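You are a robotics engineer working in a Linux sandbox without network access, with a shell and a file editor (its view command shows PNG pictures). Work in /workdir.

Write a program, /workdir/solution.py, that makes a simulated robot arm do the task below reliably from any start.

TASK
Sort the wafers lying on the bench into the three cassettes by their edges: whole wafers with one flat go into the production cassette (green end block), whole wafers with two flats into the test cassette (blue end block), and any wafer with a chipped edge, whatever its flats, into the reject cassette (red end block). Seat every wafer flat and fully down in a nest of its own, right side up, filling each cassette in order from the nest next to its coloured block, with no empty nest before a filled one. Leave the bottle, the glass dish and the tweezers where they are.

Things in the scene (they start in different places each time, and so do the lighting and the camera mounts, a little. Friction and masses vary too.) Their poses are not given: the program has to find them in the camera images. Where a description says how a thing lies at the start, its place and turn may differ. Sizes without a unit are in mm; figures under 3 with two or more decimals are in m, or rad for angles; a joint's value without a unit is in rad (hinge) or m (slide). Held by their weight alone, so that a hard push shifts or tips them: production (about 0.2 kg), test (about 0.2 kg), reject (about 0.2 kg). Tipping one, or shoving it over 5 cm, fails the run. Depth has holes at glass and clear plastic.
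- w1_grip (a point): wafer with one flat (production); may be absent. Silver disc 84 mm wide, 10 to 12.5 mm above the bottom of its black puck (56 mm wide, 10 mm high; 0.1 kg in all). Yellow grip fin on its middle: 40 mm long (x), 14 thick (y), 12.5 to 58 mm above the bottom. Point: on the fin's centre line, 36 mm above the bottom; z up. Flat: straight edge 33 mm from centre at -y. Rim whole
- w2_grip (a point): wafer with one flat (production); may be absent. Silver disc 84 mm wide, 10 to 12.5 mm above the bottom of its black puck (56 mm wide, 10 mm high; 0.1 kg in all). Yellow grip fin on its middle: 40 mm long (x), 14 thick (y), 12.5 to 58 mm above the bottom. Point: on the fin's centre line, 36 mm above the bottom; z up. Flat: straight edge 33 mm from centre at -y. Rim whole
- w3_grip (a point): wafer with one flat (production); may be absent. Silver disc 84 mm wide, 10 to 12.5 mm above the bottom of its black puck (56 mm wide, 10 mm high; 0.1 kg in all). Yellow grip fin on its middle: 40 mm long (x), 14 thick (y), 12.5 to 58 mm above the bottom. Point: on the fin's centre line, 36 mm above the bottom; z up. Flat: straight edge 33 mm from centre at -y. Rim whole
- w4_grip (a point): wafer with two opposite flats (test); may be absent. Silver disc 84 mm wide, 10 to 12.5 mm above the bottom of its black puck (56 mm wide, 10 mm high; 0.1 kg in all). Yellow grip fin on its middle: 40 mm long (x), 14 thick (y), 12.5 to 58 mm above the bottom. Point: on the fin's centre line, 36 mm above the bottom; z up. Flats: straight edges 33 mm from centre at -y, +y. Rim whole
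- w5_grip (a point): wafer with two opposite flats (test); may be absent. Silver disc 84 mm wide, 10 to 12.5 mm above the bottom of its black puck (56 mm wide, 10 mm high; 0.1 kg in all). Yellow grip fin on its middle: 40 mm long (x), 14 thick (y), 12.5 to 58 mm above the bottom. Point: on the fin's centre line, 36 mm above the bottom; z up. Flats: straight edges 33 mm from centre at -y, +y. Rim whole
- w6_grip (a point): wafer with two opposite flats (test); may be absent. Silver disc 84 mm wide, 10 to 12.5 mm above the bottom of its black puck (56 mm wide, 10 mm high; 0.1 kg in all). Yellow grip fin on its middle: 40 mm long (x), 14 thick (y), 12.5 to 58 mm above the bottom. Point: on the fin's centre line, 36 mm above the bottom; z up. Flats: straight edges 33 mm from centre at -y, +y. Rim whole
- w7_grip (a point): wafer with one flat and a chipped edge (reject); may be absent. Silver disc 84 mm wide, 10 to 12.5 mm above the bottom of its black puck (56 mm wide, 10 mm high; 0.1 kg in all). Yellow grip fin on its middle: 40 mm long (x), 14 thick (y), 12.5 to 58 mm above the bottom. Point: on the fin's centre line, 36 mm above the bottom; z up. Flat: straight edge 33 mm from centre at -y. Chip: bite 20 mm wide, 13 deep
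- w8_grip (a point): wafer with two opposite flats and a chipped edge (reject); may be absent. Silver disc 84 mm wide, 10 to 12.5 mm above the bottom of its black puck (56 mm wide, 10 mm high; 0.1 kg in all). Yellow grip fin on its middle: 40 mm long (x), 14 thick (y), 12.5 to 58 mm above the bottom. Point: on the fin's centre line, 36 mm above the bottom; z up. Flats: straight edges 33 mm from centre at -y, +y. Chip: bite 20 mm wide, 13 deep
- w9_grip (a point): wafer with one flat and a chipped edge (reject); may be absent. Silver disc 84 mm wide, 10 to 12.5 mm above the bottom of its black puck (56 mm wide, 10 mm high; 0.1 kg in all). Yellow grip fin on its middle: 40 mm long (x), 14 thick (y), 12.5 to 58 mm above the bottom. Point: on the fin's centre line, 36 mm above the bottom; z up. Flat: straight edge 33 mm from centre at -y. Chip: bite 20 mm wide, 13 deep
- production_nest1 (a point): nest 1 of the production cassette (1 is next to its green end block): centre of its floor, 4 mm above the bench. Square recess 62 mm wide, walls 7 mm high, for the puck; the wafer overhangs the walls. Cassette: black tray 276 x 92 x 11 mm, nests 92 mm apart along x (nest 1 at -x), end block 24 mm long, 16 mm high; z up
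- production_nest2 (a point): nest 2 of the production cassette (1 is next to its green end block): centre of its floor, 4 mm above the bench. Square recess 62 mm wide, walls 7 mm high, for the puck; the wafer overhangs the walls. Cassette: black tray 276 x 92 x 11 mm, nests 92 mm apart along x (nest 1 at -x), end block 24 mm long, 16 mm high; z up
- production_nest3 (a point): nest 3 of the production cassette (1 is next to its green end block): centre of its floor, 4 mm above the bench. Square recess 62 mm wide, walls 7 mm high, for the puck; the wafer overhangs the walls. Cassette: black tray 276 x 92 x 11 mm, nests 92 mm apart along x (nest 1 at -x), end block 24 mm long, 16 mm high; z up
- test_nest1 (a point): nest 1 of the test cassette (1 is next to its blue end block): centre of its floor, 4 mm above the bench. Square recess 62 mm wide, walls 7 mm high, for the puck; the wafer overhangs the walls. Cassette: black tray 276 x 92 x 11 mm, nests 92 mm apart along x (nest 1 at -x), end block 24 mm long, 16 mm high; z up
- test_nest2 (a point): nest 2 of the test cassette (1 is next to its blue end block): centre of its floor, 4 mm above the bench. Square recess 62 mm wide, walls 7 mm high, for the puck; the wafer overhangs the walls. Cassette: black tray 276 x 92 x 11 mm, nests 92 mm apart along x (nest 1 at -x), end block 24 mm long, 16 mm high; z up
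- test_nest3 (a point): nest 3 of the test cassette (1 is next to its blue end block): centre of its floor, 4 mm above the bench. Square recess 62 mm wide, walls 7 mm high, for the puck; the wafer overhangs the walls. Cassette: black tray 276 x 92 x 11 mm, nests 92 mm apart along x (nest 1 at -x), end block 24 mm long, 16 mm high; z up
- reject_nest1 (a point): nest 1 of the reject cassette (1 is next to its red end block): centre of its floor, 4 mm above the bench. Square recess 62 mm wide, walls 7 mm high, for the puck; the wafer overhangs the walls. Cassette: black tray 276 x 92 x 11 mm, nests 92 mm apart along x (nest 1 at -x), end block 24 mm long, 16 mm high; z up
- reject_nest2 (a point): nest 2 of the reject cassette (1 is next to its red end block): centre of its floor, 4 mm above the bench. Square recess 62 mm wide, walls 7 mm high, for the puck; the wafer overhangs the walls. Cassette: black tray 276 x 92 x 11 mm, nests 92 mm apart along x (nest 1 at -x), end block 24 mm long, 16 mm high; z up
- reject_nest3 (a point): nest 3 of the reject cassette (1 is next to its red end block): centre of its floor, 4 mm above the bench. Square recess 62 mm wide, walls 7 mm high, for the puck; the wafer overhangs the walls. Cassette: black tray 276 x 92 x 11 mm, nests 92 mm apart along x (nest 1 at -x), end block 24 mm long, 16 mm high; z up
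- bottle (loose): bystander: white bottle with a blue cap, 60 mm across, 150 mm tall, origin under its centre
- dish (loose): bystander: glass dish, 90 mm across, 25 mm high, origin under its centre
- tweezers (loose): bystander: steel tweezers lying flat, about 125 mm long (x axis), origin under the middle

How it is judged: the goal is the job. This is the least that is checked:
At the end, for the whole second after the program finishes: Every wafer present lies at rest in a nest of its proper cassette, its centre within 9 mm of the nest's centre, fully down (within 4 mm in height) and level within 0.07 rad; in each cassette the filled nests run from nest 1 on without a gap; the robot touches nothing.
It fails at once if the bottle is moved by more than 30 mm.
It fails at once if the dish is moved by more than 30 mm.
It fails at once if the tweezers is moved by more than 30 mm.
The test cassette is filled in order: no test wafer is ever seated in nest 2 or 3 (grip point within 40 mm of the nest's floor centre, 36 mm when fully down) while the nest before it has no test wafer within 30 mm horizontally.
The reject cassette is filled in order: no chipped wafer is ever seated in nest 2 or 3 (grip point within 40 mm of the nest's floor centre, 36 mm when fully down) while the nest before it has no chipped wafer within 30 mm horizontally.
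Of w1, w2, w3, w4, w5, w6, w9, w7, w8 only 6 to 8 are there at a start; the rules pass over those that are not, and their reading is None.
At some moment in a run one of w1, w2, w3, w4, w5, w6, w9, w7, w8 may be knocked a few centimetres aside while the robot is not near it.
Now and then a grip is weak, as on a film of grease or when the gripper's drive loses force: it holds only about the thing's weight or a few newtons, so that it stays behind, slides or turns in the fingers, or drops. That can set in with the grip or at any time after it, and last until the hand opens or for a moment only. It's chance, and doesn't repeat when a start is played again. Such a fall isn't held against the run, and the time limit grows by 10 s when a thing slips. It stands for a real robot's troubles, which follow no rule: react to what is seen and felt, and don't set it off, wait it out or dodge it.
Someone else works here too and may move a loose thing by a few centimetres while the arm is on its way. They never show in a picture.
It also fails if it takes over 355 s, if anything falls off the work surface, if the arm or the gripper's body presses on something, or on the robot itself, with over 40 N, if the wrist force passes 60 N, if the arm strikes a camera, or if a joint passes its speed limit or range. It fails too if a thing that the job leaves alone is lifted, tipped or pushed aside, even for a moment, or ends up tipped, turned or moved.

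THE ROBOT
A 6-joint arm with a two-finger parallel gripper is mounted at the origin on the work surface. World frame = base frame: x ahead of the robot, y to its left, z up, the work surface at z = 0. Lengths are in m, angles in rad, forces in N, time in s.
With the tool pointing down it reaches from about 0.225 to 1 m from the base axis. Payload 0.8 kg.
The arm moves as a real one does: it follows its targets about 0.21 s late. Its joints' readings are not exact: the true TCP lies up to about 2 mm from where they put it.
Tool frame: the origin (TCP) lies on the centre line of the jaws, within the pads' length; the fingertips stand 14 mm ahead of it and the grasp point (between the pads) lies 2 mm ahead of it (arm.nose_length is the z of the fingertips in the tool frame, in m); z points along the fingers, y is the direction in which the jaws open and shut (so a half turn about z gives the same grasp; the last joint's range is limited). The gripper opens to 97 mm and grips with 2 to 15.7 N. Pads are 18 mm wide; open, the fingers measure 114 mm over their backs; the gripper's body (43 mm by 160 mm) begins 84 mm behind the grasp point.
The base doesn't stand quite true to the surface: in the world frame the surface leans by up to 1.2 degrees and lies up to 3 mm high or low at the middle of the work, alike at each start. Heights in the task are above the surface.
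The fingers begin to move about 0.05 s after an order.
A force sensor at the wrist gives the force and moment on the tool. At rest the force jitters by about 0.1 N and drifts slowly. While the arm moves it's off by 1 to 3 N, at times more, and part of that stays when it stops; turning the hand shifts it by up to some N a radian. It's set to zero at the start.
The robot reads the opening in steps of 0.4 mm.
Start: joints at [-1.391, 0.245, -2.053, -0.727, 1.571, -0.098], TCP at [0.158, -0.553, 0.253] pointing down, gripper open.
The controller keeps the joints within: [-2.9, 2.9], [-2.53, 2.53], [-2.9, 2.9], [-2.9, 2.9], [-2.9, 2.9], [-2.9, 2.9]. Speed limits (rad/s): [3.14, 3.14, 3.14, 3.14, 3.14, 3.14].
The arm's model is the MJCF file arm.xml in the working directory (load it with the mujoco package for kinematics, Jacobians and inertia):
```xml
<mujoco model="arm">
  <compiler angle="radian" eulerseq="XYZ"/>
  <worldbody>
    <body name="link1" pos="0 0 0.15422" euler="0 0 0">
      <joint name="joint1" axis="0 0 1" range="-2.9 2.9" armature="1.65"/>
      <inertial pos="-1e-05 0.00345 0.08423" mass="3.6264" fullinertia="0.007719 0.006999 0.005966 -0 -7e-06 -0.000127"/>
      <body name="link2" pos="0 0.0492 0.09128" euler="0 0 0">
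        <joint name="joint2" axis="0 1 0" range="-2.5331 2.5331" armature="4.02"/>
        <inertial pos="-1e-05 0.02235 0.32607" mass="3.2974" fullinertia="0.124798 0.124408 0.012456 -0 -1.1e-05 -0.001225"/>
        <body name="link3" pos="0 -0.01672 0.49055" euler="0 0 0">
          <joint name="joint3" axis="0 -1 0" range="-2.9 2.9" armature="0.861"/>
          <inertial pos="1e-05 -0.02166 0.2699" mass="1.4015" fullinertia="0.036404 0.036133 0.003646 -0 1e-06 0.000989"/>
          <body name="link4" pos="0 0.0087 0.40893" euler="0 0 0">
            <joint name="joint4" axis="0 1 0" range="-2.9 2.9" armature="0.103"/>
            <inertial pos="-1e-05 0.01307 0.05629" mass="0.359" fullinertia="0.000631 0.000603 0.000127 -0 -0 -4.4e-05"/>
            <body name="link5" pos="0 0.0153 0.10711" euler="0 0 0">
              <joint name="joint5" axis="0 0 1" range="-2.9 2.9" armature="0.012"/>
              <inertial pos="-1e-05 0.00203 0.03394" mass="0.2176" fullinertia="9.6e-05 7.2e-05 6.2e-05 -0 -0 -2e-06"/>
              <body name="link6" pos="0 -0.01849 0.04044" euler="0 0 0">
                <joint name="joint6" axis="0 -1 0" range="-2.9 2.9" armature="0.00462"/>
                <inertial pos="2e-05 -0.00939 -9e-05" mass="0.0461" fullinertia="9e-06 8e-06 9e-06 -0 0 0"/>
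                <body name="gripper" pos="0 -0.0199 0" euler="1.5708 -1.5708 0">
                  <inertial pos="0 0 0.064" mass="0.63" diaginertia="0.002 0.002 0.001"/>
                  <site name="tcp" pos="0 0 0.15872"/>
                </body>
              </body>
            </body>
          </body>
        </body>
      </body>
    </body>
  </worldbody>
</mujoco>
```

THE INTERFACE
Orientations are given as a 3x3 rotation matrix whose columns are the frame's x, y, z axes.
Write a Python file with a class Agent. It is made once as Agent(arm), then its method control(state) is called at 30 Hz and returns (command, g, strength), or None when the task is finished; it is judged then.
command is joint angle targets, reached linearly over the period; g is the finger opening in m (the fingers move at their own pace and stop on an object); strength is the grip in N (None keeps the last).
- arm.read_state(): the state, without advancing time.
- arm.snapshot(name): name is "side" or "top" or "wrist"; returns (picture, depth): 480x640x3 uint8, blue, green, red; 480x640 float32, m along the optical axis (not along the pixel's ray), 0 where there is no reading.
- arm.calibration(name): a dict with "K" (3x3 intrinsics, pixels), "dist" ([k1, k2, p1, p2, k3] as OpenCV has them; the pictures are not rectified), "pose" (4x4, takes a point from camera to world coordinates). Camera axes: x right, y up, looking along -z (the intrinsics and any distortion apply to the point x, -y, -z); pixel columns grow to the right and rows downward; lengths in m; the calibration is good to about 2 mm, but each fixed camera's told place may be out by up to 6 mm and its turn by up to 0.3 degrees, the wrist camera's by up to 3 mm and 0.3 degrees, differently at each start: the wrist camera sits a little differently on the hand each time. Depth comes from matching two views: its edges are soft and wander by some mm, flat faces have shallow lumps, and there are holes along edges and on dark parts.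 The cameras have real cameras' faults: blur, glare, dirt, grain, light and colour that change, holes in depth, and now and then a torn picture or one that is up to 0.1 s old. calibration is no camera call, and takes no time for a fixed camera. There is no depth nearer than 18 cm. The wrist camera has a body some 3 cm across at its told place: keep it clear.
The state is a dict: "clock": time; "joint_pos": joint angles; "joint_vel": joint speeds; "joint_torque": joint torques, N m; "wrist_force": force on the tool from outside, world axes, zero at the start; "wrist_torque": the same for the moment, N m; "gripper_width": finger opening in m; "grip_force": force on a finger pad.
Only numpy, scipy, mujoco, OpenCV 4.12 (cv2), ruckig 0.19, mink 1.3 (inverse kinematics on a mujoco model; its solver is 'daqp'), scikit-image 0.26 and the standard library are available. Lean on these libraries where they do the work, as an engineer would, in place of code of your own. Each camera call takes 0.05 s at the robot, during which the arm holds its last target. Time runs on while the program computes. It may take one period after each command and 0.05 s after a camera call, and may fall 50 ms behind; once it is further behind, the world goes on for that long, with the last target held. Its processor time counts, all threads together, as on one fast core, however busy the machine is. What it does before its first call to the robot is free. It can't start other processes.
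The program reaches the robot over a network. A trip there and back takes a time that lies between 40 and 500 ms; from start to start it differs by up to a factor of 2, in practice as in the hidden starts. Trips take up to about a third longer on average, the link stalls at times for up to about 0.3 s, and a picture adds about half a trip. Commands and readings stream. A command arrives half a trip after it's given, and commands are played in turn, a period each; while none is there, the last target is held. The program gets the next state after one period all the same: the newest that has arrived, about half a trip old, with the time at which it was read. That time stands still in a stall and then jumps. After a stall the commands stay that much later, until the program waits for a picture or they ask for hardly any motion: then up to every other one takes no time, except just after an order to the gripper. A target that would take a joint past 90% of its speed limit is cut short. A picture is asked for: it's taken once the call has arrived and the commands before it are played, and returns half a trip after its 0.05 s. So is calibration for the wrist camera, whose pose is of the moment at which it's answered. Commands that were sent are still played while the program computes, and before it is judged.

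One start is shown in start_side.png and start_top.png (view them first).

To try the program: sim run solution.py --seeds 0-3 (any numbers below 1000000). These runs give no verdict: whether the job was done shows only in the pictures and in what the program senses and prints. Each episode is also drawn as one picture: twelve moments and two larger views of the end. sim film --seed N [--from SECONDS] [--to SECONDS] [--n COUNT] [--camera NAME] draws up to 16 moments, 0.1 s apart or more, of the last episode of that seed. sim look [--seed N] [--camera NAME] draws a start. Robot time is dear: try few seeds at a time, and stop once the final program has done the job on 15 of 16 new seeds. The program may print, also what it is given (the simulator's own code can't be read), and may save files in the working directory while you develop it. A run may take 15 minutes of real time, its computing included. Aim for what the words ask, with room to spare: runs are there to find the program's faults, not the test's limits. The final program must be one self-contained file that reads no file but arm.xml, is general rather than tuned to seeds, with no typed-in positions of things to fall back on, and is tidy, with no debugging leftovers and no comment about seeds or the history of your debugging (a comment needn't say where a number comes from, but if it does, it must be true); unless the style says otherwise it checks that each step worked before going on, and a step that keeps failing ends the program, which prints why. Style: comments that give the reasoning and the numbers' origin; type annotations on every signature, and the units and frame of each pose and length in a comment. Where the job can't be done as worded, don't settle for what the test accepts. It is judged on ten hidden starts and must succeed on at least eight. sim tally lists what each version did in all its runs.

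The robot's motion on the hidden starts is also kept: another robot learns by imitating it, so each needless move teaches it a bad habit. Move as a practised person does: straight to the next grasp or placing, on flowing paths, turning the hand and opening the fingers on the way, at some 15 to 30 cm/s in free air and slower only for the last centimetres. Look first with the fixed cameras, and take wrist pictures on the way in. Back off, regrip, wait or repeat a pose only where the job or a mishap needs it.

View /workdir/start_side.png

View /workdir/start_top.png

```bash
cd /workdir; ls -la; cat arm.xml; sim --help; sim run --help; sim look --help; sim film --help; nproc; python -V
```

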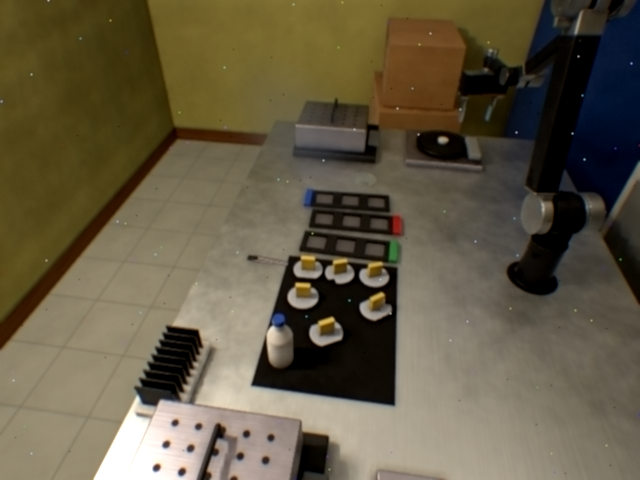

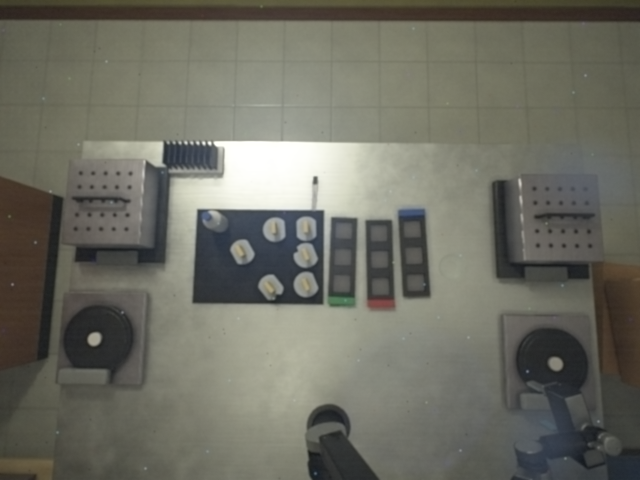

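```text
total 616
drwxr-xr-x  3 agent agent   4096 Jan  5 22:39 .
drwxr-xr-x 23 root  root    4096 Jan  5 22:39 ..
-rw-r--r--  1 agent agent   2066 Jan  1  1970 arm.xml
drwxr-xr-x  2 agent agent   4096 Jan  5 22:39 pics
-rw-r--r--  1 agent agent 340320 Jan  1  1970 start_side.png
-rw-r--r--  1 agent agent 268918 Jan  1  1970 start_top.png
<mujoco model="arm">
  <compiler angle="radian" eulerseq="XYZ"/>
  <worldbody>
    <body name="link1" pos="0 0 0.15422" euler="0 0 0">
      <joint name="joint1" axis="0 0 1" range="-2.9 2.9" armature="1.65"/>
      <inertial pos="-1e-05 0.00345 0.08423" mass="3.6264" fullinertia="0.007719 0.006999 0.005966 -0 -7e-06 -0.000127"/>
      <body name="link2" pos="0 0.0492 0.09128" euler="0 0 0">
        <joint name="joint2" axis="0 1 0" range="-2.5331 2.5331" armature="4.02"/>
        <inertial pos="-1e-05 0.02235 0.32607" mass="3.2974" fullinertia="0.124798 0.124408 0.012456 -0 -1.1e-05 -0.001225"/>
        <body name="link3" pos="0 -0.01672 0.49055" euler="0 0 0">
          <joint name="joint3" axis="0 -1 0" range="-2.9 2.9" armature="0.861"/>
          <inertial pos="1e-05 -0.02166 0.2699" mass="1.4015" fullinertia="0.036404 0.036133 0.003646 -0 1e-06 0.000989"/>
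          <body name="link4" pos="0 0.0087 0.40893" euler="0 0 0">
            <joint name="joint4" axis="0 1 0" range="-2.9 2.9" armature="0.103"/>
            <inertial pos="-1e-05 0.01307 0.05629" mass="0.359" fullinertia="0.000631 0.000603 0.000127 -0 -0 -4.4e-05"/>
            <body name="link5" pos="0 0.0153 0.10711" euler="0 0 0">
              <joint name="joint5" axis="0 0 1" range="-2.9 2.9" armature="0.012"/>
              <inertial pos="-1e-05 0.00203 0.03394" mass="0.2176" fullinertia="9.6e-05 7.2e-05 6.2e-05 -0 -0 -2e-06"/>
              <body name="link6" pos="0 -0.01849 0.04044" euler="0 0 0">
                <joint name="joint6" axis="0 -1 0" range="-2.9 2.9" armature="0.00462"/>
                <inertial pos="2e-05 -0.00939 -9e-05" mass="0.0461" fullinertia="9e-06 8e-06 9e-06 -0 0 0"/>
                <body name="gripper" pos="0 -0.0199 0" euler="1.5708 -1.5708 0">
                  <inertial pos="0 0 0.064" mass="0.63" diaginertia="0.002 0.002 0.001"/>
                  <site name="tcp" pos="0 0 0.15872"/>
                </body>
              </body>
            </body>
          </body>
        </body>
      </body>
    </body>
  </worldbody>
</mujoco>usage: sim [-h] {run,look,film,tally} ...

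positional arguments:
  {run,look,film,tally}

options:
  -h, --help            show this help message and exit
usage: sim run [-h] [--seeds SEEDS] [--film] program

positional arguments:
  program

options:
  -h, --help     show this help message and exit
  --seeds SEEDS
  --film
usage: sim look [-h] [--seed SEED] [--camera CAMERA]

options:
  -h, --help       show this help message and exit
  --seed SEED
  --camera CAMERA
usage: sim film [-h] [--seed SEED] [--from START] [--to STOP] [--n N]
                [--camera CAMERA]

options:
  -h, --help       show this help message and exit
  --seed SEED
  --from START
  --to STOP
  --n N
  --camera CAMERA
4
Python 3.13.15
```

```bash
cd /workdir; ls -la . pics; sim tally; for s in 1 2 3; do sim look --seed $s --camera top; done; sim look --seed 1 --camera wrist; ls pics
```

```text
.:
total 616
drwxr-xr-x  3 agent agent   4096 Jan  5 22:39 .
drwxr-xr-x 23 root  root    4096 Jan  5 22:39 ..
-rw-r--r--  1 agent agent   2066 Jan  1  1970 arm.xml
drwxr-xr-x  2 agent agent   4096 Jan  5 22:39 pics
-rw-r--r--  1 agent agent 340320 Jan  1  1970 start_side.png
-rw-r--r--  1 agent agent 268918 Jan  1  1970 start_top.png

pics:
total 8
drwxr-xr-x 2 agent agent 4096 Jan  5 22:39 .
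drwxr-xr-x 3 agent agent 4096 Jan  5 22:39 ..
no runs yet
picture: /workdir/pics/look_1.png
picture: /workdir/pics/look_2.png
picture: /workdir/pics/look_3.png
picture: /workdir/pics/look_4.png
look_1.png
look_2.png
look_3.png
look_4.png
```

View /workdir/pics/look_1.png

View /workdir/pics/look_2.png

View /workdir/pics/look_3.png

View /workdir/pics/look_4.png

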